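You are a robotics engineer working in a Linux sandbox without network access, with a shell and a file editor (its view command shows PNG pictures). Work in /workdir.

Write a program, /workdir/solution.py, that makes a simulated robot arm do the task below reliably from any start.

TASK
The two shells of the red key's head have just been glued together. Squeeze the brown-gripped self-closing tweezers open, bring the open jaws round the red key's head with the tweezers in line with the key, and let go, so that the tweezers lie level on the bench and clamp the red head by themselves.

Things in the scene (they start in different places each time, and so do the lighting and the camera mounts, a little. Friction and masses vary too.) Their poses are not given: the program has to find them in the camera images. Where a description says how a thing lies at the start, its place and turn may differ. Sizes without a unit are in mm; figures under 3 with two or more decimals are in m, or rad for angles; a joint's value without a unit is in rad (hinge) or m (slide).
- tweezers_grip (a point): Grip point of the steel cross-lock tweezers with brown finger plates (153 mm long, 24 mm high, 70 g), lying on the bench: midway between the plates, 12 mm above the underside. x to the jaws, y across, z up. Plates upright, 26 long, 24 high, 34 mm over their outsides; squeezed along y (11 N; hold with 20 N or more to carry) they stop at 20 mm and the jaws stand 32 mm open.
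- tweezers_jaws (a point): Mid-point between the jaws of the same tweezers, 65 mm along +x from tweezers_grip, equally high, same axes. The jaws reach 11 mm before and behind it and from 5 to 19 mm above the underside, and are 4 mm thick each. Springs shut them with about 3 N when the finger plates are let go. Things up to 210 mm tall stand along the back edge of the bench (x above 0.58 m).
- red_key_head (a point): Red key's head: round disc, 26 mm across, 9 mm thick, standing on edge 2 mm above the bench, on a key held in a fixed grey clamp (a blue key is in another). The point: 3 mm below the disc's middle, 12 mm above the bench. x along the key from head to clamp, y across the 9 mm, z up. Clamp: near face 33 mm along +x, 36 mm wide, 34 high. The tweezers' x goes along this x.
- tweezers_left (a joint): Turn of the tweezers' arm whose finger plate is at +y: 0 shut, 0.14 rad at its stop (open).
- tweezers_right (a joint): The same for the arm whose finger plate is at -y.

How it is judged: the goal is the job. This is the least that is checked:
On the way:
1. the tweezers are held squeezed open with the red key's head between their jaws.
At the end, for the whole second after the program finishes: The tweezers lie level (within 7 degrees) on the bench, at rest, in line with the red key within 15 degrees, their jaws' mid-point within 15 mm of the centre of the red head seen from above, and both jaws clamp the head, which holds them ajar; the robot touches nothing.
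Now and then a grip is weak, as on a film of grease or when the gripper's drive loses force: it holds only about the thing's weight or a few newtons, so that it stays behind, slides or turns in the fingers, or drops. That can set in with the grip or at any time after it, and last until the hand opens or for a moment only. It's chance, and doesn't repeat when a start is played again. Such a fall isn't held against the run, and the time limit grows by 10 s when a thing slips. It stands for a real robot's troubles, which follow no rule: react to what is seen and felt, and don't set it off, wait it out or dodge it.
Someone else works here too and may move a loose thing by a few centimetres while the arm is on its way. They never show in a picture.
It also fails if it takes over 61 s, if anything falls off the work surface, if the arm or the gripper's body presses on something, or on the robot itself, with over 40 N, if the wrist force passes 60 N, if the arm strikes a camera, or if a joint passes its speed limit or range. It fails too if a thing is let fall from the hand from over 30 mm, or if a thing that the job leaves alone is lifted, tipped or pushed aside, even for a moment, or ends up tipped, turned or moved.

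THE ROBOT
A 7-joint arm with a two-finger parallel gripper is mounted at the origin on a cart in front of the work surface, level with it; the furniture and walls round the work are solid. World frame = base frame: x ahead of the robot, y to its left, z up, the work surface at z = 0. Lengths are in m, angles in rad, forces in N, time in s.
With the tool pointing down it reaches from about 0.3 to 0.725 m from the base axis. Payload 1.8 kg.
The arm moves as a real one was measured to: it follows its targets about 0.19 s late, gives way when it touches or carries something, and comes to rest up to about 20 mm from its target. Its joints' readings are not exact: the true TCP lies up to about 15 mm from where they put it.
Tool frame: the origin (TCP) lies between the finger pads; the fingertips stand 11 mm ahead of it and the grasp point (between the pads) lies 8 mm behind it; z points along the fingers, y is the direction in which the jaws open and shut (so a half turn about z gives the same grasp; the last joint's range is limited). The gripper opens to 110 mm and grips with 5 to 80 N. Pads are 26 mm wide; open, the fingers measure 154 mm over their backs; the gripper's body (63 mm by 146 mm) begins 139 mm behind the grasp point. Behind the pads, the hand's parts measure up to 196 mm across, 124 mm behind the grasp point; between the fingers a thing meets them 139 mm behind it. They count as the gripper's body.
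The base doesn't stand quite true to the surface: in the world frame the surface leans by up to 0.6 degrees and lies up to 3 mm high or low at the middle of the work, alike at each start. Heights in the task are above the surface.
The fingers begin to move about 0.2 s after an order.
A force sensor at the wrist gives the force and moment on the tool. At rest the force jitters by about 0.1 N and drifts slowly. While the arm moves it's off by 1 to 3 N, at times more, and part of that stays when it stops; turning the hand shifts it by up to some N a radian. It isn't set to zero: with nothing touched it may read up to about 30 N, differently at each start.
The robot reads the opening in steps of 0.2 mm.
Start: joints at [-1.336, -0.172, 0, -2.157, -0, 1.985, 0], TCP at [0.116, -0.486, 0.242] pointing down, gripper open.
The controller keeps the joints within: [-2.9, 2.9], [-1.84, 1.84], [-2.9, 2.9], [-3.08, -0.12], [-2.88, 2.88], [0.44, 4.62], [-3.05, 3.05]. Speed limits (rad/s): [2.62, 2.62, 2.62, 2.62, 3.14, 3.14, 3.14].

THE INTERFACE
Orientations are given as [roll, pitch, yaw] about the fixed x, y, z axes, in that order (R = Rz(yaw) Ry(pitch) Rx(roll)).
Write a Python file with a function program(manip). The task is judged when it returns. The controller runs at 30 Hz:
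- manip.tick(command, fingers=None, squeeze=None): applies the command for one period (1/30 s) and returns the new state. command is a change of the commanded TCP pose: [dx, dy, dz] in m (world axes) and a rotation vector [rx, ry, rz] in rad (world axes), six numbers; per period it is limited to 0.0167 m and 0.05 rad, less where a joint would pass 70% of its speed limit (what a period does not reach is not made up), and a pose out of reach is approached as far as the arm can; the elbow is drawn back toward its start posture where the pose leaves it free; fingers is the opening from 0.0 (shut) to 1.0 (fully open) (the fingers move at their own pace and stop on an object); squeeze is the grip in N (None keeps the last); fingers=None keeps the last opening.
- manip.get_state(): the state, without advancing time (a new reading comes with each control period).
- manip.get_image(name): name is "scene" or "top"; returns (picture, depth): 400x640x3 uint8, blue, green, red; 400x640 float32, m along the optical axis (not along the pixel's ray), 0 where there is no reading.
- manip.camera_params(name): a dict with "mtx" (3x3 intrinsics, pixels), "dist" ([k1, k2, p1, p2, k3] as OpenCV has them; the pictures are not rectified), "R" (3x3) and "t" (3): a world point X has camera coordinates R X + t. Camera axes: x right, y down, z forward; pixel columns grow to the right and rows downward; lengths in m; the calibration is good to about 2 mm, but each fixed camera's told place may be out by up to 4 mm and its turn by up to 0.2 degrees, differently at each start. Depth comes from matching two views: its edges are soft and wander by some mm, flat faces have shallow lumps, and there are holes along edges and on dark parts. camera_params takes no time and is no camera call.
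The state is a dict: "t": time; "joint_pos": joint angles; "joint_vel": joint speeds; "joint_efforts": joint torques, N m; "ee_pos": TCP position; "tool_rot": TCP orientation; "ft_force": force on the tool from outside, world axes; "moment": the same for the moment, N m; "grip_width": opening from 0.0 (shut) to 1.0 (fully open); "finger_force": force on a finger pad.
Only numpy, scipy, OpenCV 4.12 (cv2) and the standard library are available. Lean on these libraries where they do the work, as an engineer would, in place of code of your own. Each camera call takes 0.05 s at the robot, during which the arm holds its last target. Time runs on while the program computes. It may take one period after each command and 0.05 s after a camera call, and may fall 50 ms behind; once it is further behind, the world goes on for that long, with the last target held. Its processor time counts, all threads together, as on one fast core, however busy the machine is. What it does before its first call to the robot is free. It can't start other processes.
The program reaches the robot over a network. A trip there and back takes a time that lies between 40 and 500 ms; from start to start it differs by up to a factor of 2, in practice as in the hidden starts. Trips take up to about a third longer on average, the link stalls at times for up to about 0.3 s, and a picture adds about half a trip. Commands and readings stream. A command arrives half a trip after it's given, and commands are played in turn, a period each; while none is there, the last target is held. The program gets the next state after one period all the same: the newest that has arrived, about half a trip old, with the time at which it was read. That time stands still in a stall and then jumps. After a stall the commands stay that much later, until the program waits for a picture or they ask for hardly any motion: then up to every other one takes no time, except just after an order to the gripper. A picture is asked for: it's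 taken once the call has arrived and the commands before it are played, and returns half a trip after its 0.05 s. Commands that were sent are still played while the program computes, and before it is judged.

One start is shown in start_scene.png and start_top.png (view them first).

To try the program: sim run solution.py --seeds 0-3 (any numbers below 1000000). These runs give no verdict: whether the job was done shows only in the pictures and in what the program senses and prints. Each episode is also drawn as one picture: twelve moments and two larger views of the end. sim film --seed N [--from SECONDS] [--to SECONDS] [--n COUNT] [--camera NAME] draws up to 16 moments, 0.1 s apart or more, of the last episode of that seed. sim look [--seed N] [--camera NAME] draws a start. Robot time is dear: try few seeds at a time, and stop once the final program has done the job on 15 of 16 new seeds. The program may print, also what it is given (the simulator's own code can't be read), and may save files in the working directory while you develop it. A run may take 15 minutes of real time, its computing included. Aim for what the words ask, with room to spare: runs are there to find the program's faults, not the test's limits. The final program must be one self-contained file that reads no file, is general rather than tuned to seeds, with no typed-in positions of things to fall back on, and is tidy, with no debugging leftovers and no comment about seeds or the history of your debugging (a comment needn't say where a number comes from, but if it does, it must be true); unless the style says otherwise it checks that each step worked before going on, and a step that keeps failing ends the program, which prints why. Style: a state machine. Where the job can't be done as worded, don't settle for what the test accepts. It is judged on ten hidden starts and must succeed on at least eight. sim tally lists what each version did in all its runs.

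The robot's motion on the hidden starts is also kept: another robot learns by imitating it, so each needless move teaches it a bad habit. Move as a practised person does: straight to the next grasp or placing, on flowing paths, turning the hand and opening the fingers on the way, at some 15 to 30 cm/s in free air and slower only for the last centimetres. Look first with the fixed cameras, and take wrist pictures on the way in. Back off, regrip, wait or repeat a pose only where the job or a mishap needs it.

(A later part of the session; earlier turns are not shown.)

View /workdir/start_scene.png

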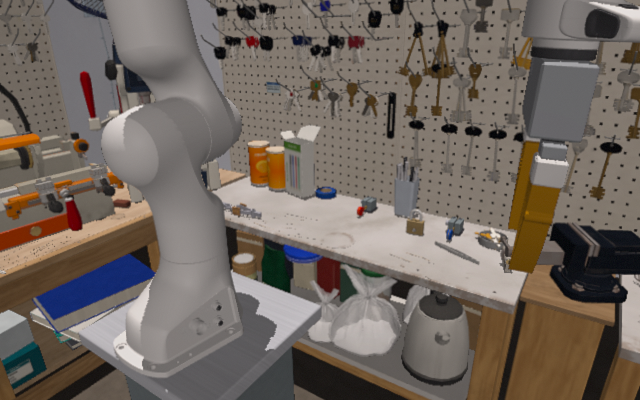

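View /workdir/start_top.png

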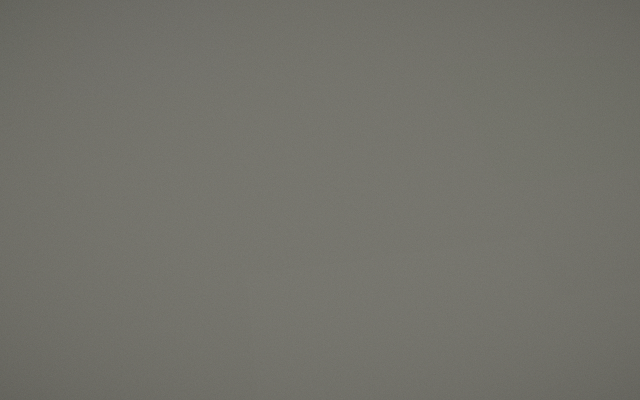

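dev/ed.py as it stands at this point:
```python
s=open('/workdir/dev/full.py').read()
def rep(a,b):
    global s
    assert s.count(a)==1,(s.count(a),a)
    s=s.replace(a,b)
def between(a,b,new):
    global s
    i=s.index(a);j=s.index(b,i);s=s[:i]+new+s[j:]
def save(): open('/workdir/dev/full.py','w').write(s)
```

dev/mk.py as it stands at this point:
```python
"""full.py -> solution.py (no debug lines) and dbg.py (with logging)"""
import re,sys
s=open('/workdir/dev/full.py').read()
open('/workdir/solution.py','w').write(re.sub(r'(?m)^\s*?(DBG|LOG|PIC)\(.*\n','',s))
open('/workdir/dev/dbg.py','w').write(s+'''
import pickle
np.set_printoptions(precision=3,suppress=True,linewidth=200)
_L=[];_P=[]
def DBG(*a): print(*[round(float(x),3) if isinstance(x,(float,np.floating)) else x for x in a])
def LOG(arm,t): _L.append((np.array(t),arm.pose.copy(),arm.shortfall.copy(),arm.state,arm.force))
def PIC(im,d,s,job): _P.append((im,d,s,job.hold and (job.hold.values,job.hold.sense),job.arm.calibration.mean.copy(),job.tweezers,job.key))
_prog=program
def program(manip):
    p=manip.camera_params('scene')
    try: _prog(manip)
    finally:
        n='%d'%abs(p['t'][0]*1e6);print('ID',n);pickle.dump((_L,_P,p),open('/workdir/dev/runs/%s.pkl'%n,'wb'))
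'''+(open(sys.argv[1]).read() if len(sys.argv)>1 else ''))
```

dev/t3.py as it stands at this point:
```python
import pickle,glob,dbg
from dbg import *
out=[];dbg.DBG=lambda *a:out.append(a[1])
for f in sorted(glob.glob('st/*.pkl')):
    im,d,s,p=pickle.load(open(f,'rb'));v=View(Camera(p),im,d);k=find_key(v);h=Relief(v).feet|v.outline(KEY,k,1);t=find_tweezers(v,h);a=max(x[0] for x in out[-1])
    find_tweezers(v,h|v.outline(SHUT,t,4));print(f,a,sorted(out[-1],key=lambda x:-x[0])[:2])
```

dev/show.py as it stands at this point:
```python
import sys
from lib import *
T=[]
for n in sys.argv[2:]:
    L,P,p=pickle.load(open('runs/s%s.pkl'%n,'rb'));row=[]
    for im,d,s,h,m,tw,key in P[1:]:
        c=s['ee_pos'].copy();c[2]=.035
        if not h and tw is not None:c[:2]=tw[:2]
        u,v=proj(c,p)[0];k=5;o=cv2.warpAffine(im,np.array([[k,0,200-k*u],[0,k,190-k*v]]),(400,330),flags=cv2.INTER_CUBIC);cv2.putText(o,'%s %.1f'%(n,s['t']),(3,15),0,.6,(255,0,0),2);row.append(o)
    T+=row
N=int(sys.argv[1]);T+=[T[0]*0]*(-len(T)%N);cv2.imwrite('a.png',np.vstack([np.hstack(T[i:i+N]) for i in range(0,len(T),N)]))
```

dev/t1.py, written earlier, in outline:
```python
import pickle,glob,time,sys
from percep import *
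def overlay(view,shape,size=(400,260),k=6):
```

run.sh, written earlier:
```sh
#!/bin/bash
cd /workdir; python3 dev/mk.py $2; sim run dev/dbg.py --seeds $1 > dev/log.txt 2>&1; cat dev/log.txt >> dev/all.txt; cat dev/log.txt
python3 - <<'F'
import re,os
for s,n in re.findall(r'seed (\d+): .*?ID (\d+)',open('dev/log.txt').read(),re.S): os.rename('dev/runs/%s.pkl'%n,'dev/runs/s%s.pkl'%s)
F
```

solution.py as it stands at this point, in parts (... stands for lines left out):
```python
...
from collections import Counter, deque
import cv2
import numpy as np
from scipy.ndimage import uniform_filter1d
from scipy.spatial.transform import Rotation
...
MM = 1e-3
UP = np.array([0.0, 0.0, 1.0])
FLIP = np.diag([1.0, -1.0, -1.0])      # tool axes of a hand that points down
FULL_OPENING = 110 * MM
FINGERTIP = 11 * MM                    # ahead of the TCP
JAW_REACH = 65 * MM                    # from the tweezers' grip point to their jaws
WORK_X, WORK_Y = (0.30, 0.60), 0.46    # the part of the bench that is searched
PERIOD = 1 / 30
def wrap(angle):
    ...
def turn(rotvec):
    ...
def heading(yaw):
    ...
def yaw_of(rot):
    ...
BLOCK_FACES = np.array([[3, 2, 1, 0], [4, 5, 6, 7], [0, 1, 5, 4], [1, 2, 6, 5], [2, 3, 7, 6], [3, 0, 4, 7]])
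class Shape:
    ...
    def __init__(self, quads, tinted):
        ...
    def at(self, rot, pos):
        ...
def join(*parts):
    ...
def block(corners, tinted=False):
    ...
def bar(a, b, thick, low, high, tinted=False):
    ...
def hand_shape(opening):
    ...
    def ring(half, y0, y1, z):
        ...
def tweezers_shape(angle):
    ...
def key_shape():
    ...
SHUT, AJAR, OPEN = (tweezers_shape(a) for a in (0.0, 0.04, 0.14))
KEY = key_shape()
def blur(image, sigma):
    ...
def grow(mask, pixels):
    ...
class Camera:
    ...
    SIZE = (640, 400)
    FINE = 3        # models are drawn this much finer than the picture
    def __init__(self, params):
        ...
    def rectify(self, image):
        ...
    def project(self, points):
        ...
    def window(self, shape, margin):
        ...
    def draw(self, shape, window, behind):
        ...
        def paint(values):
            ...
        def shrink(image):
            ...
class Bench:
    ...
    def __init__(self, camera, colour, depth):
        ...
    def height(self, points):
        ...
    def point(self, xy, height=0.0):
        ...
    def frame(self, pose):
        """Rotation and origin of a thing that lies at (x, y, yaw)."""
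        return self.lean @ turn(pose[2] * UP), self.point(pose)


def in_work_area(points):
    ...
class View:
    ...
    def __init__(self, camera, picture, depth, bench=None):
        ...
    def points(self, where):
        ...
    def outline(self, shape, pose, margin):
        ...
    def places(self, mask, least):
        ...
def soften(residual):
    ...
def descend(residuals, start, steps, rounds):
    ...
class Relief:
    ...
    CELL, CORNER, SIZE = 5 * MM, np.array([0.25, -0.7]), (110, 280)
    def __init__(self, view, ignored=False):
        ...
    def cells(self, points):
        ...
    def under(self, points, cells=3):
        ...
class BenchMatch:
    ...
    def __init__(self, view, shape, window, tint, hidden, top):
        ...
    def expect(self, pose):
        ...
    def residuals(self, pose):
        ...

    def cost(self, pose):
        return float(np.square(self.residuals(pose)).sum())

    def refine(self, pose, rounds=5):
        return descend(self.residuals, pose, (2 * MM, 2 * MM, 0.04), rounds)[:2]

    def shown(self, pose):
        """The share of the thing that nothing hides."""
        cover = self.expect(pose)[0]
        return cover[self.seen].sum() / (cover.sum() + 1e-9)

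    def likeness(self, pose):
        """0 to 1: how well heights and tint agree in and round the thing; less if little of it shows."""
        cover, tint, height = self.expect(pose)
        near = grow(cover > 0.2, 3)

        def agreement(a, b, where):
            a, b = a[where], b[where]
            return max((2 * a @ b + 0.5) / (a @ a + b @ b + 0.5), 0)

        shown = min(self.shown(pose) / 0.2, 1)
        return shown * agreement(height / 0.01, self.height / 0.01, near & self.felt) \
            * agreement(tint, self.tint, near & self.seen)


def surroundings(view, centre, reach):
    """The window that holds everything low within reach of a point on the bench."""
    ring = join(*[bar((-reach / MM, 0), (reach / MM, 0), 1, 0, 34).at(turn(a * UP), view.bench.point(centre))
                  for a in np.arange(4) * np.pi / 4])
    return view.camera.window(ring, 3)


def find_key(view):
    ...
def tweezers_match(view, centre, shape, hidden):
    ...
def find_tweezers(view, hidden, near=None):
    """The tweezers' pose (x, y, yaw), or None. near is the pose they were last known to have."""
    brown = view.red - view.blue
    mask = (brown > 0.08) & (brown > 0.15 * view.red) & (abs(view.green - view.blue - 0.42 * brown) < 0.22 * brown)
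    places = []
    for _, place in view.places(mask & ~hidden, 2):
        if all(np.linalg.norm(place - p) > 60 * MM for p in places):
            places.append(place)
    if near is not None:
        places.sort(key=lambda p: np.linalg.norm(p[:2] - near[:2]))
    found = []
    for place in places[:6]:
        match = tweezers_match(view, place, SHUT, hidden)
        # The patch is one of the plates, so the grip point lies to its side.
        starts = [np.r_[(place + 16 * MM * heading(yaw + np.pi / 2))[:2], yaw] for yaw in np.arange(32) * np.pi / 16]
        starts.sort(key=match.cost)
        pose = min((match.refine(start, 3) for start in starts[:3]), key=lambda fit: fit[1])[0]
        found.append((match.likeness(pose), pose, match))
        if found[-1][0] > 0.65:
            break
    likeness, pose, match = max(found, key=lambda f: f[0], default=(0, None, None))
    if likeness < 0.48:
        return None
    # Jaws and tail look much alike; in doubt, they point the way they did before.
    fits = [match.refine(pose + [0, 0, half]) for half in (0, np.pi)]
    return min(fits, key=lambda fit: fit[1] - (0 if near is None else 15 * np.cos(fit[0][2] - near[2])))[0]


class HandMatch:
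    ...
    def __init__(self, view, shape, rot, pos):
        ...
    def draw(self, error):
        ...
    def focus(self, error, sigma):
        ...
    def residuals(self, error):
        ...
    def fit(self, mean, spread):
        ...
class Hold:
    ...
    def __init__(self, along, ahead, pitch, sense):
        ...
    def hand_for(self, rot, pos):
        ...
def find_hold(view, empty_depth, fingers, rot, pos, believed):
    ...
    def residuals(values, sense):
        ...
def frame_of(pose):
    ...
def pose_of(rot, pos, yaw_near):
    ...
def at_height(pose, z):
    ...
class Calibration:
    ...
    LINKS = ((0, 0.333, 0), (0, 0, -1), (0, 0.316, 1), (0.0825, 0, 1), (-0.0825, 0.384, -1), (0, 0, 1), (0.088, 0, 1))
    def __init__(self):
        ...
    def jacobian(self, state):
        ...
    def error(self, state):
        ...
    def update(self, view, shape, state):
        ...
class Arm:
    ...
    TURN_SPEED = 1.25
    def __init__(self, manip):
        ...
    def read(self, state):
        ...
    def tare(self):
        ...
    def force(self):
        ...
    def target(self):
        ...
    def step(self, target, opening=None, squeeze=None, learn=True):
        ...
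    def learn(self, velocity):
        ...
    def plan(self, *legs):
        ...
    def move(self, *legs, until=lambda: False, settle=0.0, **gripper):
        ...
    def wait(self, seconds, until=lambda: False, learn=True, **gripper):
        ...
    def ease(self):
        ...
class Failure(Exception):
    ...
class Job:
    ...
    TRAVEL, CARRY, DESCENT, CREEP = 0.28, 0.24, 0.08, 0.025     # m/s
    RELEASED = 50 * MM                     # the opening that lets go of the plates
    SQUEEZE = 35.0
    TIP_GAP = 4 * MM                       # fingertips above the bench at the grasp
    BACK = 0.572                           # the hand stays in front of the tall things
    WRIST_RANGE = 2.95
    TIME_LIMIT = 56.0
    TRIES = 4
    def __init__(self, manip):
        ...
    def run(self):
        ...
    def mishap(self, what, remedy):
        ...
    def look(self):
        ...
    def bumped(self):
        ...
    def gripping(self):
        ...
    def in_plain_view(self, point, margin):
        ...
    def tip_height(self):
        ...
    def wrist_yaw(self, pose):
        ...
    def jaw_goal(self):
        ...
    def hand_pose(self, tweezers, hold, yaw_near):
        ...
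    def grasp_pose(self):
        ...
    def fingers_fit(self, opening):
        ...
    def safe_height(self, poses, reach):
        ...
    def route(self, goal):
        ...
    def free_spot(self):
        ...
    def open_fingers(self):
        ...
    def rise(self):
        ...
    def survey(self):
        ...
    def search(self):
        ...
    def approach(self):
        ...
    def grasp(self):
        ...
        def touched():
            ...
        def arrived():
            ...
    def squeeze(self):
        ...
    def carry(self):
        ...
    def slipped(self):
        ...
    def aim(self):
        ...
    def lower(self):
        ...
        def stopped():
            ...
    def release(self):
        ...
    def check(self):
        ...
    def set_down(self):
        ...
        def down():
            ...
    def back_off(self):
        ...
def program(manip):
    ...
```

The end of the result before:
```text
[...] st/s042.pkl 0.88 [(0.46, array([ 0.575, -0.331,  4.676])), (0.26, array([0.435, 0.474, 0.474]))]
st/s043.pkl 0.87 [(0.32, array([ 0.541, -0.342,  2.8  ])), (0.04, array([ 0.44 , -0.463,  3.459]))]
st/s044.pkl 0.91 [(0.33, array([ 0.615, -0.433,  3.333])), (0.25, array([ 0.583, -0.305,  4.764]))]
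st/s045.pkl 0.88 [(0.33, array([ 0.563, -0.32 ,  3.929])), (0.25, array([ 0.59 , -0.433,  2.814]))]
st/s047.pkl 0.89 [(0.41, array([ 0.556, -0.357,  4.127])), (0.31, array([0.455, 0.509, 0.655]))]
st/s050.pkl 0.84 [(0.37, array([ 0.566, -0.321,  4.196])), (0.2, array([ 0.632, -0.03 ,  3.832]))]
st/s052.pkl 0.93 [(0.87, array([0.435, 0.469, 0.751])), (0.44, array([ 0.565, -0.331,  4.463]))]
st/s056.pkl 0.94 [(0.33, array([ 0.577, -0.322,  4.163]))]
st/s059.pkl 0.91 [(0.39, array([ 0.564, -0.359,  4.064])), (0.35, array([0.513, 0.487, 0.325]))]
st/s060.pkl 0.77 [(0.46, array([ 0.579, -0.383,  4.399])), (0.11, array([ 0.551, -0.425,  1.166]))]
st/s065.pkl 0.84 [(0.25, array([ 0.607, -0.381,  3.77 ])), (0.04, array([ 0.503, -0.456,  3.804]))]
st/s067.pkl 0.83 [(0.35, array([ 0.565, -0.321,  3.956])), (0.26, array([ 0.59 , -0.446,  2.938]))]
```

```bash
cd /workdir/dev; python3 - <<'E'
from ed import *
rep("""        found.append((match.likeness(pose), pose, match))
        if found[-1][0] > 0.65:
            break
""","""        if pose[0] < WORK_X[1] - 30 * MM and abs(pose[1]) < WORK_Y - 20 * MM:
            found.append((match.likeness(pose), pose, match))
            if found[-1][0] > 0.65:
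                break
""")
rep("if likeness < 0.48","if likeness < 0.5")
rep("""        def agreement(a, b, where):
            a, b = a[where], b[where]
            return max((2 * a @ b + 0.5) / (a @ a + b @ b + 0.5), 0)
""","""        def agreement(a, b, slack):
            return max((2 * a @ b + slack) / (a @ a + b @ b + slack), 0)
""")
between("        return shown * agreement(","\n\ndef surroundings","""        felt, seen = near & self.felt, near & self.seen
        return shown * agreement(height[felt], self.height[felt], 1e-9) * agreement(tint[seen], self.tint[seen], 0.5)
""")
save()
E
python3 mk.py; python3 t3.py | cut -c1-60 | paste - -
cat > inj1.py <<'E'

_prog0=_prog
def _prog(manip):
    sid=int(abs(manip.camera_params('scene')['t'][0]*1e6))
    mode={207120:'drop_carry',203896:'drop_hover',202134:'slack'}.get(sid,'flip')
    print('MODE',mode)
    class W:
        n=0;on=False;done=False
        def __getattr__(s,k): return getattr(manip,k)
        def tick(s,c,fingers=None,squeeze=None):
            st=manip.get_state()
            if fingers==0.0: s.on=True;s.n=0
            if s.on and not s.done:
                s.n+=1
                if mode=='drop_carry' and s.n in(60,68): fingers=.4 if s.n==60 else 0.;s.done=s.n==68
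                if mode=='drop_hover' and s.n>90 and st['ee_pos'][1]<-.27:
                    s.k=getattr(s,'k',0)+1
                    if s.k in(1,9): fingers=.4 if s.k==1 else 0.;s.done=s.k==9
                if mode=='slack' and s.n==50: squeeze=5.;s.done=True
            return manip.tick(c,fingers=fingers,squeeze=squeeze)
    if mode=='flip':
        g=Job.squeeze
        def squeeze(self):
            if not self.mishaps: self.tweezers=self.tweezers+[0,0,np.pi]
            return g(self)
        Job.squeeze=squeeze
    _prog0(W())
E
./run.sh 1,21,37,22 dev/inj1.py | grep -v -e '  hand ' -e drawn -e printed -e 'ID '; python3 show.py 6 1 21 37 22
```

View /workdir/dev/a.png

```text
st/s000.pkl 0.9 [(0.25, array([ 0.55 , -0.013,  3.711]))]	st/s008.pkl 0.66 [(0.24, array([ 0.548, -0.354,  3.526])), (
st/s010.pkl 0.56 []	st/s011.pkl 0.88 [(0.22, array([ 0.528, -0.347,  3.301]))]
st/s020.pkl 0.76 [(0.14, array([ 0.554, -0.056,  0.238]))]	st/s021.pkl 0.9 [(0.45, array([ 0.552, -0.426,  1.665]))]
st/s022.pkl 0.84 [(0.2, array([ 0.515, -0.4  ,  3.273]))]	st/s025.pkl 0.86 []
st/s028.pkl 0.77 [(0.27, array([ 0.551, -0.439,  5.074]))]	st/s030.pkl 0.86 [(0.23, array([ 0.551, -0.31 ,  3.803]))]
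st/s032.pkl 0.8 [(0.2, array([ 0.532, -0.439,  4.118]))]	st/s033.pkl 0.93 [(0.09, array([ 0.46 , -0.224,  1.005]))]
st/s035.pkl 0.89 []	st/s037.pkl 0.88 [(0.13, array([ 0.523, -0.186,  3.413]))]
st/s042.pkl 0.88 []	st/s043.pkl 0.87 [(0.32, array([ 0.541, -0.342,  2.8  ]))]
st/s044.pkl 0.91 []	st/s045.pkl 0.88 [(0.33, array([ 0.563, -0.32 ,  3.929]))]
st/s047.pkl 0.89 [(0.41, array([ 0.556, -0.357,  4.127])), (	st/s050.pkl 0.84 [(0.37, array([ 0.566, -0.321,  4.196]))]
st/s052.pkl 0.93 [(0.44, array([ 0.565, -0.331,  4.463]))]	st/s056.pkl 0.94 []
st/s059.pkl 0.91 [(0.39, array([ 0.564, -0.359,  4.064])), (	st/s060.pkl 0.77 [(0.11, array([ 0.551, -0.425,  1.166]))]
st/s065.pkl 0.84 []	st/s067.pkl 0.83 [(0.35, array([ 0.565, -0.321,  3.956]))]
seed 1: ran (21.67 s, 0.69 s of it while the program computed)
  peaks (forces smoothed over 0.04 s; joint_speed as a share of its limit): {'wrist_N': 8.93, 'joint_speed': 0.38}
    MODE drop_carry
    state survey 0.0 [ 0.116 -0.486  0.241  0.002  0.001 -1.336] 110.026 12.0
    cands [(0.28, array([ 0.513, -0.331,  2.946])), (0.74, array([0.461, 0.238, 4.229]))]
    found [ 0.406 -0.186 -0.09 ] [0.462 0.238 7.36 ] 0.342
    state approach 0.233 [ 0.122 -0.477  0.233  0.036 -0.014 -1.363] 110.026 12.0
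    relook [0.462 0.238 7.36 ] [0. 0. 0.] 0.911
    state grasp 4.542 [ 0.453  0.237  0.076 -0.012  0.016 -2.063] 67.967 12.682
    closing [ 1.17   0.138  1.938 -3.478  1.597  1.235] [-0.624 -1.275 -0.313]
    state squeeze 6.367 [ 0.463  0.238  0.016 -0.014 -0.005 -2.063] 67.967 12.682
    held [-0.     0.003 -0.009] -1.0
    state carry 6.917 [ 0.466  0.236  0.014 -0.024 -0.015 -2.061] 19.515 12.682
    state slipped 8.758 [ 0.412  0.047  0.07  -0.011  0.017 -2.578] 23.216 11.412
    9.1 s: the tweezers slipped out of the fingers
    state back_off 9.125 [ 0.389 -0.031  0.073  0.006  0.014 -2.807] 8.916 11.676
    cands [(0.86, array([ 0.401, -0.003,  0.324]))]
    back [ 0.401 -0.003  0.324]
    state approach 10.908 [ 0.387 -0.04   0.084  0.003 -0.009 -2.839] 49.966 11.676
    state grasp 10.908 [ 0.387 -0.04   0.084  0.003 -0.009 -2.839] 49.966 11.676
    closing [-3.496 -0.416  0.65   1.223  6.573 -0.461] [-0.162 -0.04   0.65 ]
    state squeeze 12.875 [ 0.397 -0.003  0.017 -0.009 -0.    -2.819] 56.022 11.676
    held [-0.001  0.004 -0.002] -1.0
    state carry 13.408 [ 0.399 -0.003  0.017 -0.011 -0.005 -2.818] 18.338 11.676
    state aim 15.2 [ 0.347 -0.173  0.07   0.001 -0.01  -3.23 ] 18.001 11.968
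    hold -1.0 [-0.002  0.007  0.   ] 222.269
    hold 1.0 [-0.003  0.004 -0.683] 402.554
    state lower 15.542 [ 0.344 -0.177  0.07  -0.003 -0.011 -3.24 ] 18.001 11.968
    touch [-1.428 -2.144 -1.995 -8.245  5.018  5.127] [-1.979  3.44  10.965]
    state release 18.0 [ 0.339 -0.183  0.02  -0.02  -0.005 -3.226] 18.001 11.968
    state check 19.867 [ 0.348 -0.183  0.069 -0.014 -0.018 -3.229] 49.966 12.667
    check [ 0.344 -0.183 -0.055] 0.915
    20.2 s: done; the jaws are +2.4 mm along and +0.2 mm across from the head's middle, +2.0 degrees from its line
seed 21: ran (25.4 s, 0.49 s of it while the program computed)
  peaks (forces smoothed over 0.04 s; joint_speed as a share of its limit): {'wrist_N': 9.1, 'joint_speed': 0.24}
    MODE slack
    state survey 0.0 [ 0.116 -0.486  0.241  0.002  0.001 -1.336] 110.026 12.0
    cands [(0.9, array([0.457, 0.402, 5.874]))]
    found [ 0.484  0.171 -0.306] [0.456 0.401 5.871] 0.341
    state approach 0.275 [ 0.12  -0.476  0.24   0.037 -0.011 -1.36 ] 110.026 12.0
    relook [0.454 0.401 5.844] [-0.003  0.    -0.027] 0.714
    state grasp 4.308 [ 0.451  0.194  0.11   0.001  0.005 -0.626] 67.967 14.07
    closing [ -0.088  -5.958   0.444 -17.718  -2.342   1.461] [-0.971 -2.156  1.987]
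    state squeeze 6.883 [ 0.456  0.395  0.02  -0.028 -0.012 -0.413] 67.967 13.864
    held [-0.003  0.003 -0.014] 1.0
    state carry 7.5 [ 0.459  0.4    0.02  -0.021 -0.02  -0.423] 18.506 13.864
    state slipped 8.833 [ 0.459  0.353  0.068 -0.009 -0.016 -0.381] 26.076 14.924
    9.3 s: the grip went slack
    state set_down 9.308 [ 0.438  0.228  0.072 -0.035 -0.003 -0.337] 34.656 14.917
    state back_off 11.633 [ 0.44   0.259  0.02  -0.009 -0.008 -0.338] 34.656 14.725
    cands [(0.92, array([0.439, 0.261, 5.984]))]
    back [0.439 0.261 5.984]
    state approach 14.117 [ 0.45   0.265  0.089 -0.006 -0.027 -0.341] 49.966 14.953
    state grasp 14.117 [ 0.45   0.265  0.089 -0.006 -0.027 -0.341] 49.966 14.953
    closing [ 0.197  0.259  1.965  0.421  1.512 -1.284] [0.408 1.323 0.028]
    state squeeze 16.742 [ 0.439  0.261  0.023 -0.01  -0.008 -0.301] 67.967 14.953
    held [0.    0.004 0.001] 1.0
    state carry 17.375 [ 0.439  0.261  0.022 -0.01  -0.008 -0.3  ] 18.338 14.953
    state aim 18.675 [ 0.437  0.208  0.071 -0.004 -0.022 -0.305] 18.169 14.899
    hold 1.0 [-0.004  0.005  0.006] 94.398
    hold -1.0 [-0.     0.005  0.011] 230.827
    state lower 19.083 [ 0.429  0.191  0.075  0.003 -0.016 -0.309] 18.169 14.899
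    touch [-0.501  0.067 -0.4    0.143  2.905  0.773] [-0.354 -0.361  6.822]
    state release 21.55 [ 0.425  0.19   0.024 -0.008 -0.001 -0.306] 18.169 14.899
    state check 23.475 [ 0.433  0.194  0.063  0.003 -0.018 -0.306] 49.966 15.197
    check [ 0.421  0.185 -0.229] 0.867
    23.9 s: done; the jaws are +0.0 mm along and -0.5 mm across from the head's middle, +4.4 degrees from its line
seed 37: ran (31.02 s, 0.9 s of it while the program computed)
  peaks (forces smoothed over 0.04 s; joint_speed as a share of its limit): {'wrist_N': 15.23, 'joint_speed': 0.39}
    MODE drop_hover
    state survey 0.0 [ 0.116 -0.486  0.241  0.002  0.001 -1.336] 110.026 12.0
    cands [(0.88, array([0.523, 0.198, 5.106]))]
    found [ 0.46  -0.301 -0.299] [0.523 0.198 5.106] 0.343
    state approach 0.183 [ 0.121 -0.475  0.233  0.028 -0.004 -1.366] 110.026 12.0
    relook [0.523 0.198 5.106] [0. 0. 0.] 0.901
    state grasp 4.233 [ 0.513  0.193  0.054  0.051 -0.183 -1.182] 56.022 11.437
    closing [-2.911 -1.031  1.318  0.672  7.705  1.639] [-1.595 -0.76  -0.346]
    state squeeze 5.425 [ 0.52   0.198  0.021  0.067 -0.198 -1.176] 56.022 11.437
    held [-0.001  0.013 -0.005] 1.0
    state carry 5.933 [ 0.524  0.198  0.021  0.063 -0.211 -1.172] 19.011 11.437
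    state aim 9.067 [ 0.392 -0.279  0.081 -0.019 -0.01  -0.324] 19.011 10.748
    state slipped 9.35 [ 0.397 -0.28   0.081 -0.013 -0.02  -0.326] 32.806 10.748
    9.7 s: the grip went slack
    state set_down 9.733 [ 0.398 -0.28   0.082 -0.015 -0.022 -0.324] 44.078 10.748
    state back_off 10.167 [ 0.4   -0.282  0.084 -0.018 -0.026 -0.317] 0.505 10.748
    cands [(0.81, array([ 0.4  , -0.275,  6.062]))]
    back [ 0.4   -0.275  6.062]
    state approach 11.808 [ 0.404 -0.264  0.084 -0.018 -0.022 -0.298] 49.966 10.748
    state grasp 11.808 [ 0.404 -0.264  0.084 -0.018 -0.022 -0.298] 49.966 10.748
    closing [-0.935  0.736  1.8    0.207  0.647 -0.357] [ 0.226 -0.089 -0.383]
    state squeeze 14.358 [ 0.399 -0.274  0.02  -0.017 -0.005 -0.222] 67.967 10.748
    held [0.    0.004 0.   ] 1.0
    state carry 14.892 [ 0.4   -0.275  0.019 -0.016 -0.006 -0.222] 18.506 10.748
    state aim 16.0 [ 0.406 -0.287  0.072 -0.023 -0.025 -0.269] 18.506 10.748
    hold 1.0 [-0.014 -0.006  0.105] 172.432
    hold -1.0 [0.012 0.006 0.103] 356.822
    state lower 16.267 [ 0.404 -0.285  0.075 -0.015 -0.022 -0.278] 18.506 10.748
    touch [-4.129  1.427 10.285  9.606 17.784 -2.303] [-2.211  2.656  7.174]
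    18.7 s: the jaws did not come down round the head
    state carry 18.692 [ 0.407 -0.285  0.017  0.023  0.112 -0.302] 18.506 10.748
    18.8 s: the hand met something on its way
    state set_down 18.825 [ 0.407 -0.285  0.017  0.023  0.112 -0.302] 18.506 10.748
    state back_off 18.992 [ 0.407 -0.285  0.018  0.021  0.11  -0.302] 18.506 10.748
    cands [(0.31, array([ 0.503, -0.168,  0.311])), (0.76, array([ 0.411, -0.284,  6.114]))]
    back [ 0.411 -0.284  6.114]
    state approach 21.142 [ 0.416 -0.291  0.083 -0.002  0.088 -0.303] 49.966 11.67
    state grasp 21.142 [ 0.416 -0.291  0.083 -0.002  0.088 -0.303] 49.966 11.67
    closing [-2.86   0.74   1.831 -0.329  8.148 -2.214] [ 0.934  1.226 -0.262]
    state squeeze 23.008 [ 0.408 -0.283  0.02  -0.017  0.002 -0.171] 67.967 11.67
    held [0.002 0.005 0.004] 1.0
    state carry 23.508 [ 0.409 -0.284  0.02  -0.017 -0.002 -0.171] 20.188 11.67
    state aim 24.642 [ 0.407 -0.288  0.073 -0.022 -0.022 -0.261] 19.347 11.67
    hold 1.0 [-0.001 -0.     0.027] 193.583
    hold -1.0 [0.004 0.005 0.19 ] 368.418
    state lower 24.9 [ 0.403 -0.284  0.075 -0.012 -0.016 -0.277] 19.347 11.67
    touch [-1.56   0.988  3.277  0.413  0.754 -2.521] [-0.483  0.778  5.18 ]
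    state release 27.45 [ 0.397 -0.281  0.018 -0.009  0.021 -0.302] 19.011 11.67
    state check 29.283 [ 0.407 -0.29   0.073 -0.022  0.008 -0.303] 49.966 12.061
    check [ 0.397 -0.283 -0.242] 0.943
    29.6 s: done; the jaws are -0.4 mm along and +3.0 mm across from the head's middle, +3.3 degrees from its line
seed 22: ran (21.21 s, 0.59 s of it while the program computed)
  peaks (forces smoothed over 0.04 s; joint_speed as a share of its limit): {'wrist_N': 11.5, 'joint_speed': 0.39}
    MODE flip
    state survey 0.0 [ 0.116 -0.486  0.241  0.002  0.001 -1.336] 110.026 12.0
    cands [(0.2, array([ 0.515, -0.4  ,  3.273])), (0.84, array([0.478, 0.145, 0.319]))]
    found [ 0.446 -0.013  0.182] [0.478 0.145 0.319] 0.338
    state approach 0.267 [ 0.117 -0.476  0.232  0.034 -0.009 -1.363] 110.026 12.0
    relook [0.479 0.146 0.293] [ 0.002  0.001 -0.026] 0.856
    state grasp 4.267 [ 0.467  0.147  0.072 -0.007  0.009  0.313] 67.967 13.467
    closing [-0.563 -2.119  1.788 -0.701  4.959 -0.298] [-0.452 -0.962  0.092]
    state squeeze 6.117 [ 0.478  0.143  0.014 -0.011  0.001  0.306] 67.967 13.467
    held [-0.002  0.004 -0.001] -1.0
    state carry 6.958 [ 0.481  0.143  0.013 -0.021 -0.009  0.309] 19.515 13.467
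    state aim 10.692 [ 0.389 -0.013  0.07  -0.009  0.02  -2.662] 18.338 13.467
    hold -1.0 [-0.04   0.004 -0.018] 134.979
    hold 1.0 [-0.001  0.003 -0.002] 65.184
    11.3 s: the tweezers are held tail first
    state carry 11.342 [ 0.38  -0.027  0.071 -0.011  0.022 -2.942] 18.338 13.467
    state aim 14.608 [ 0.378 -0.025  0.071 -0.009  0.015  0.112] 18.338 13.467
    hold 1.0 [-0.004  0.004 -0.043] 105.731
    hold -1.0 [-0.036 -0.    -0.028] 242.0
    state lower 14.992 [ 0.379 -0.023  0.071 -0.005  0.016  0.166] 18.338 13.467
    touch [-0.06  -0.031 -0.329 -0.117 -1.109  0.52 ] [-3.747 -0.506 10.175]
    state release 17.383 [ 0.385 -0.024  0.015 -0.002 -0.048  0.182] 18.338 13.467
    state check 19.325 [ 0.395 -0.023  0.058 -0.002 -0.057  0.183] 49.966 13.994
    check [ 0.383 -0.027  0.215] 0.735
    19.7 s: done; the jaws are +0.5 mm along and -0.6 mm across from the head's middle, +1.9 degrees from its line
4 run
```

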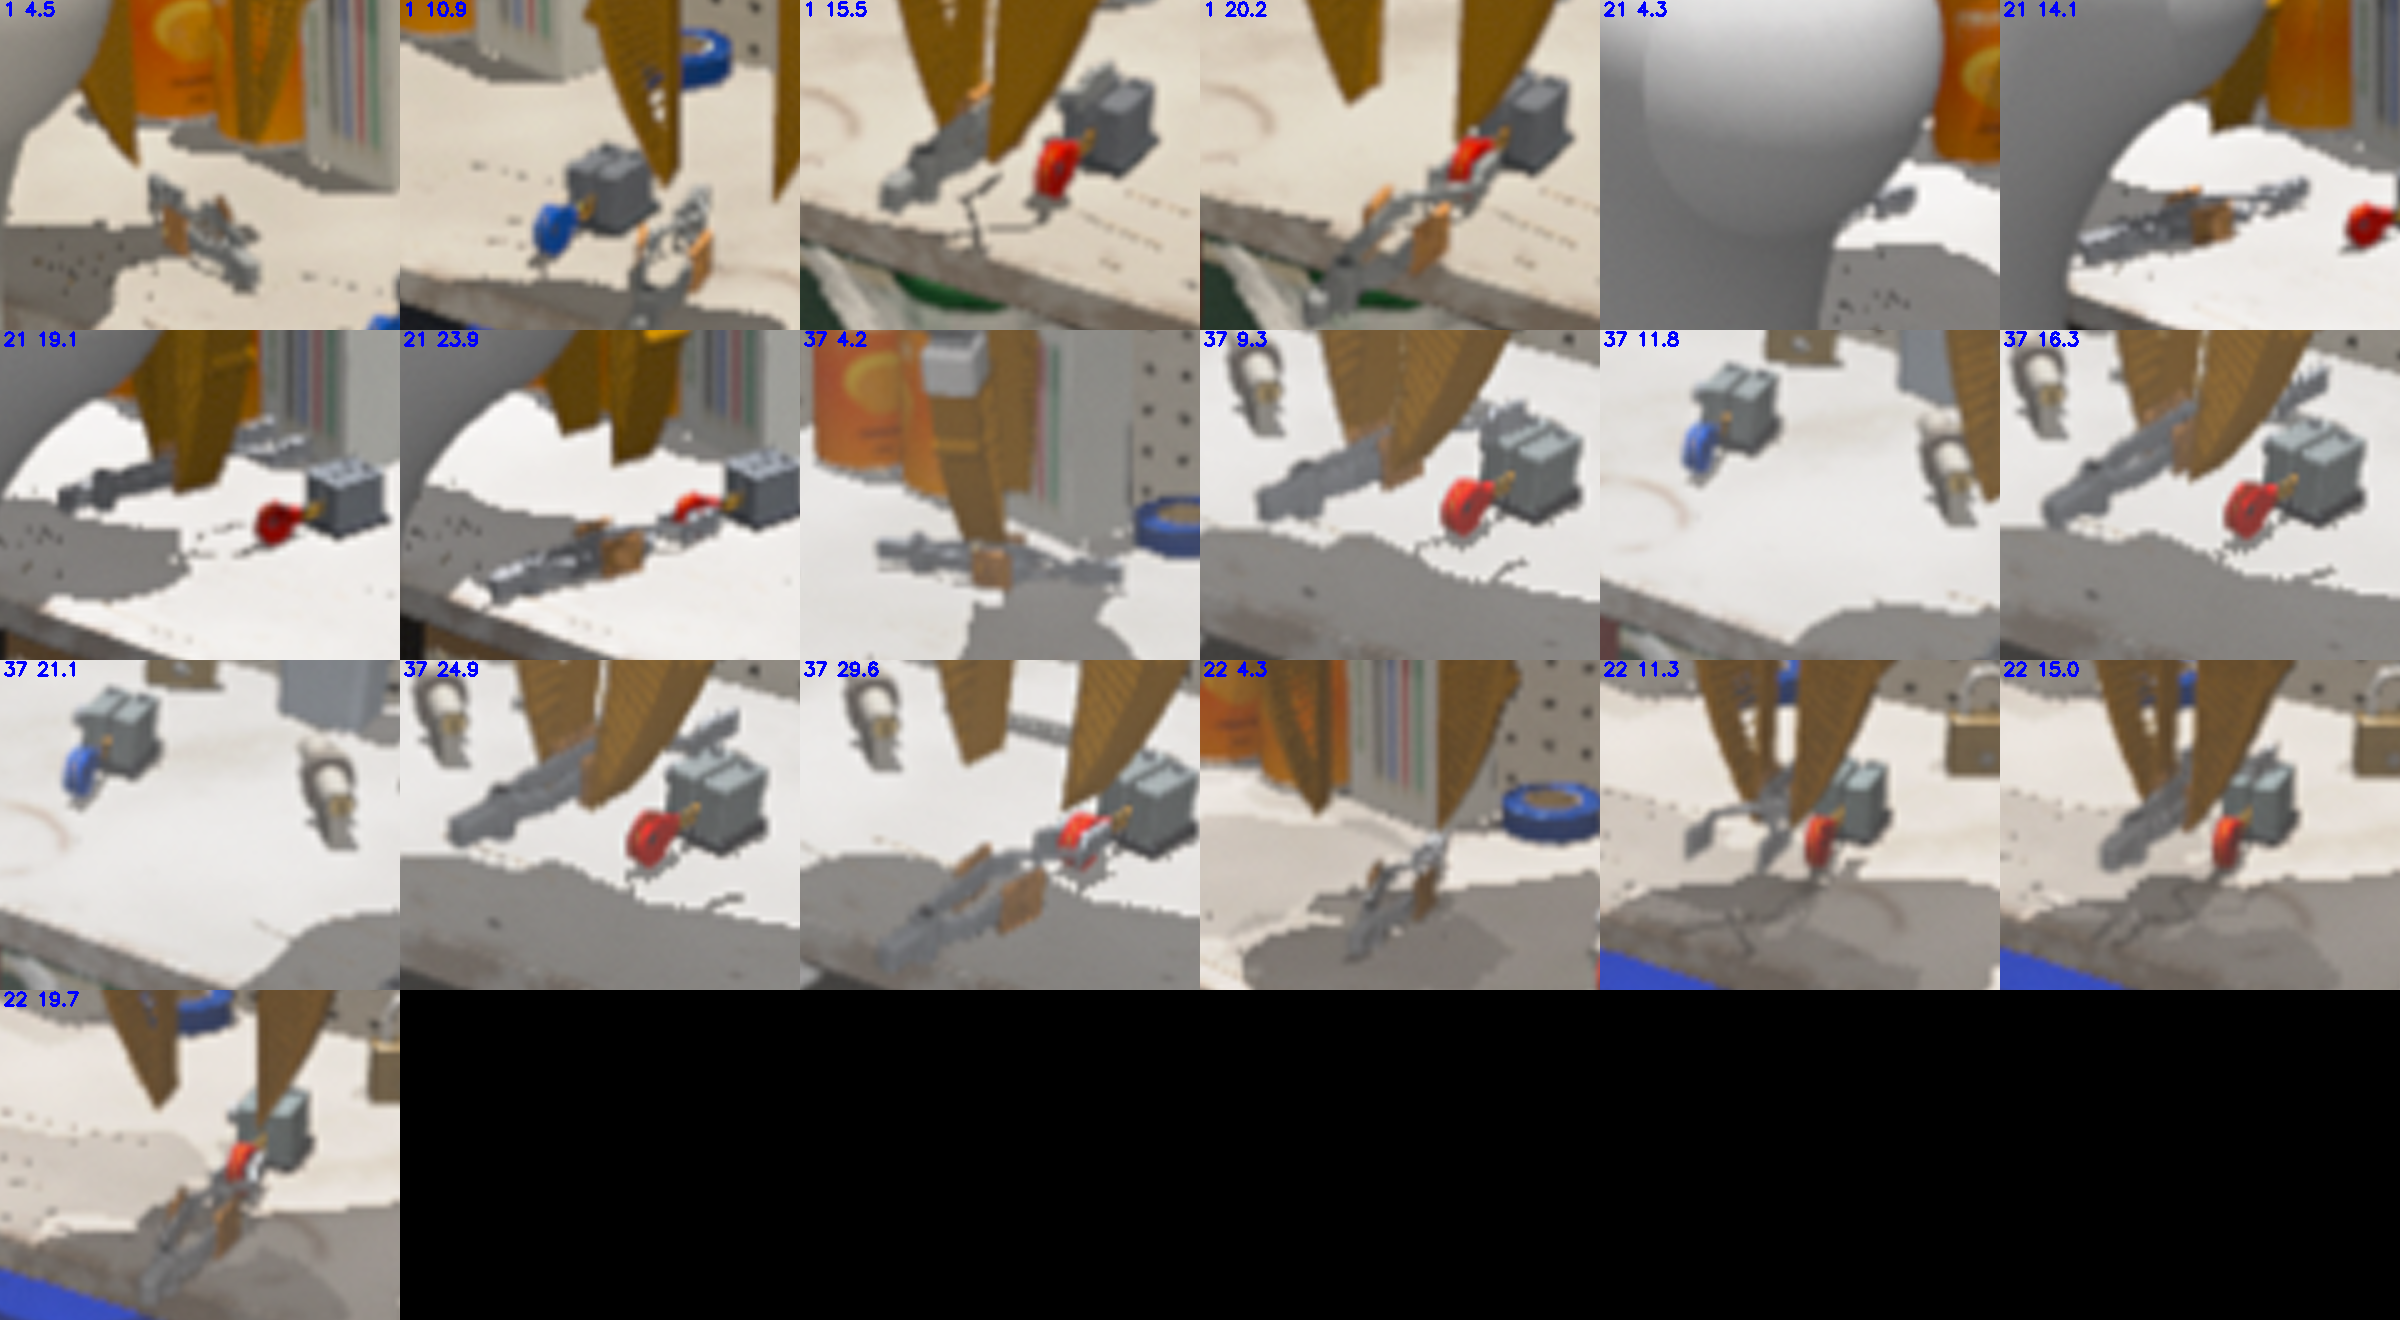

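```bash
cd /workdir/dev; python3 - <<'E'
from ed import *
rep('''        """Rotation and origin of a thing that lies at (x, y, yaw)."""
        return self.lean @ turn(pose[2] * UP), self.point(pose)''','''        """Rotation and origin of a thing that lies at (x, y, yaw). A fourth number is for tweezers
        with one end propped up: their slope up to the jaws, while the other end rests on the bench."""
        slope = pose[3] if len(pose) > 3 else 0.0
        lift = max(55 * MM * slope, -13 * MM * slope, -76 * MM * slope - 5 * MM)
        return self.lean @ turn(pose[2] * UP) @ turn([0, -slope, 0]), self.point(pose, lift)''')
rep("(2 * MM, 2 * MM, 0.04), rounds)[:2]","(2 * MM, 2 * MM, 0.04, 0.03)[:len(pose)], rounds)[:2]")
rep('''    def shown(self, pose):''','''    def propped(self, pose):
        """The tweezers' pose with its slope added, if they clearly do not lie level; else as it is."""
        away = self.view.bench.point(pose) - self.view.camera.pos
        # What is higher is nearer along the same line of sight.
        starts = [np.r_[pose[:2] + away[:2] * 55 * MM * abs(slope) / away[2], pose[2], slope] for slope in (-0.3, -0.15, 0.15, 0.3)]
        sloped, cost = min((self.refine(start, 4) for start in starts), key=lambda fit: fit[1])
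        DBG('propped',sloped,self.cost(pose)-cost,self.likeness(pose),self.likeness(sloped))
        return sloped if abs(sloped[3]) > 0.1 and cost < self.cost(pose) - 25 else pose

    def shown(self, pose):''')
save()
E
python3 mk.py; cat > t4.py <<'E'
import pickle,glob,dbg
from dbg import *
from t1 import overlay,sheet
D=dbg.DBG;dbg.DBG=lambda *a:a[0]=='cands' or D(*a);T=[]
for n,i in [(37,3),(37,5),(1,2),(21,2)]+[(n,-1) for n in(1,21,22,37,10,25,30,32,43,47,58,59)]:
    L,P,p=pickle.load(open('runs/s%d.pkl'%n,'rb'));c=Camera(p);v0=View(c,*P[0][:2]);k=find_key(v0);h=Relief(v0).feet|v0.outline(KEY,k,1)
    v=View(c,*P[i][:2],v0.bench);t=find_tweezers(v,h,P[i][5]);print(n,i,t,end=' ')
    if t is None: t=P[i][5]
    m=tweezers_match(v,t,AJAR if i<0 else SHUT,h);t=m.propped(m.refine(t)[0]);T.append(overlay(v,SHUT.at(*v.bench.frame(t)),(480,340)))
sheet(T,4,'a.png')
E
python3 t4.py
```

View /workdir/dev/a.png

```text
37 3 [ 0.4   -0.275  6.062] propped [ 0.393 -0.28   5.989  0.146] 245.437 0.811 0.911
37 5 [ 0.411 -0.284  6.114] propped [ 0.406 -0.286  6.064  0.11 ] 110.717 0.761 0.846
1 2 [ 0.401 -0.003  0.324] propped [ 0.398 -0.004  0.323 -0.012] -5.696 0.858 0.819
21 2 [0.439 0.261 5.984] propped [ 0.436  0.26   6.016 -0.034] 4.621 0.915 0.908
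1 -1 [ 0.343 -0.184  6.179] propped [ 0.343 -0.183  6.218  0.001] -1.584 0.908 0.903
21 -1 [ 0.42   0.185 -0.216] propped [ 0.419  0.184 -0.216 -0.026] 4.568 0.869 0.874
22 -1 [ 0.381 -0.027  0.221] propped [ 0.379 -0.029  0.21   0.017] -3.669 0.756 0.747
37 -1 [ 0.395 -0.283  6.039] propped [ 0.394 -0.284  6.014  0.04 ] 33.883 0.94 0.945
10 -1 [ 0.445 -0.183  0.263] propped [ 0.443 -0.185  0.216  0.028] -2.471 0.874 0.873
25 -1 [ 0.333 -0.239  0.239] propped [ 0.332 -0.24   0.173 -0.005] -8.828 0.906 0.896
30 -1 [ 0.507  0.01  -0.229] propped [ 0.505  0.008 -0.218 -0.021] -5.139 0.927 0.919
32 -1 [0.417 0.109 6.348] propped [0.417 0.108 6.367 0.021] 5.32 0.905 0.903
43 -1 [ 0.397 -0.14   6.13 ] propped [ 0.396 -0.139  6.159 -0.008] -4.54 0.847 0.846
47 -1 [ 0.393 -0.305  0.256] propped [ 0.388 -0.308  0.228 -0.067] 27.391 0.892 0.898
58 -1 [0.384 0.131 6.112] propped [ 0.383  0.13   6.118 -0.01 ] -2.339 0.838 0.844
59 -1 [0.332 0.11  0.308] propped [0.333 0.109 0.26  0.013] 2.618 0.629 0.601
```

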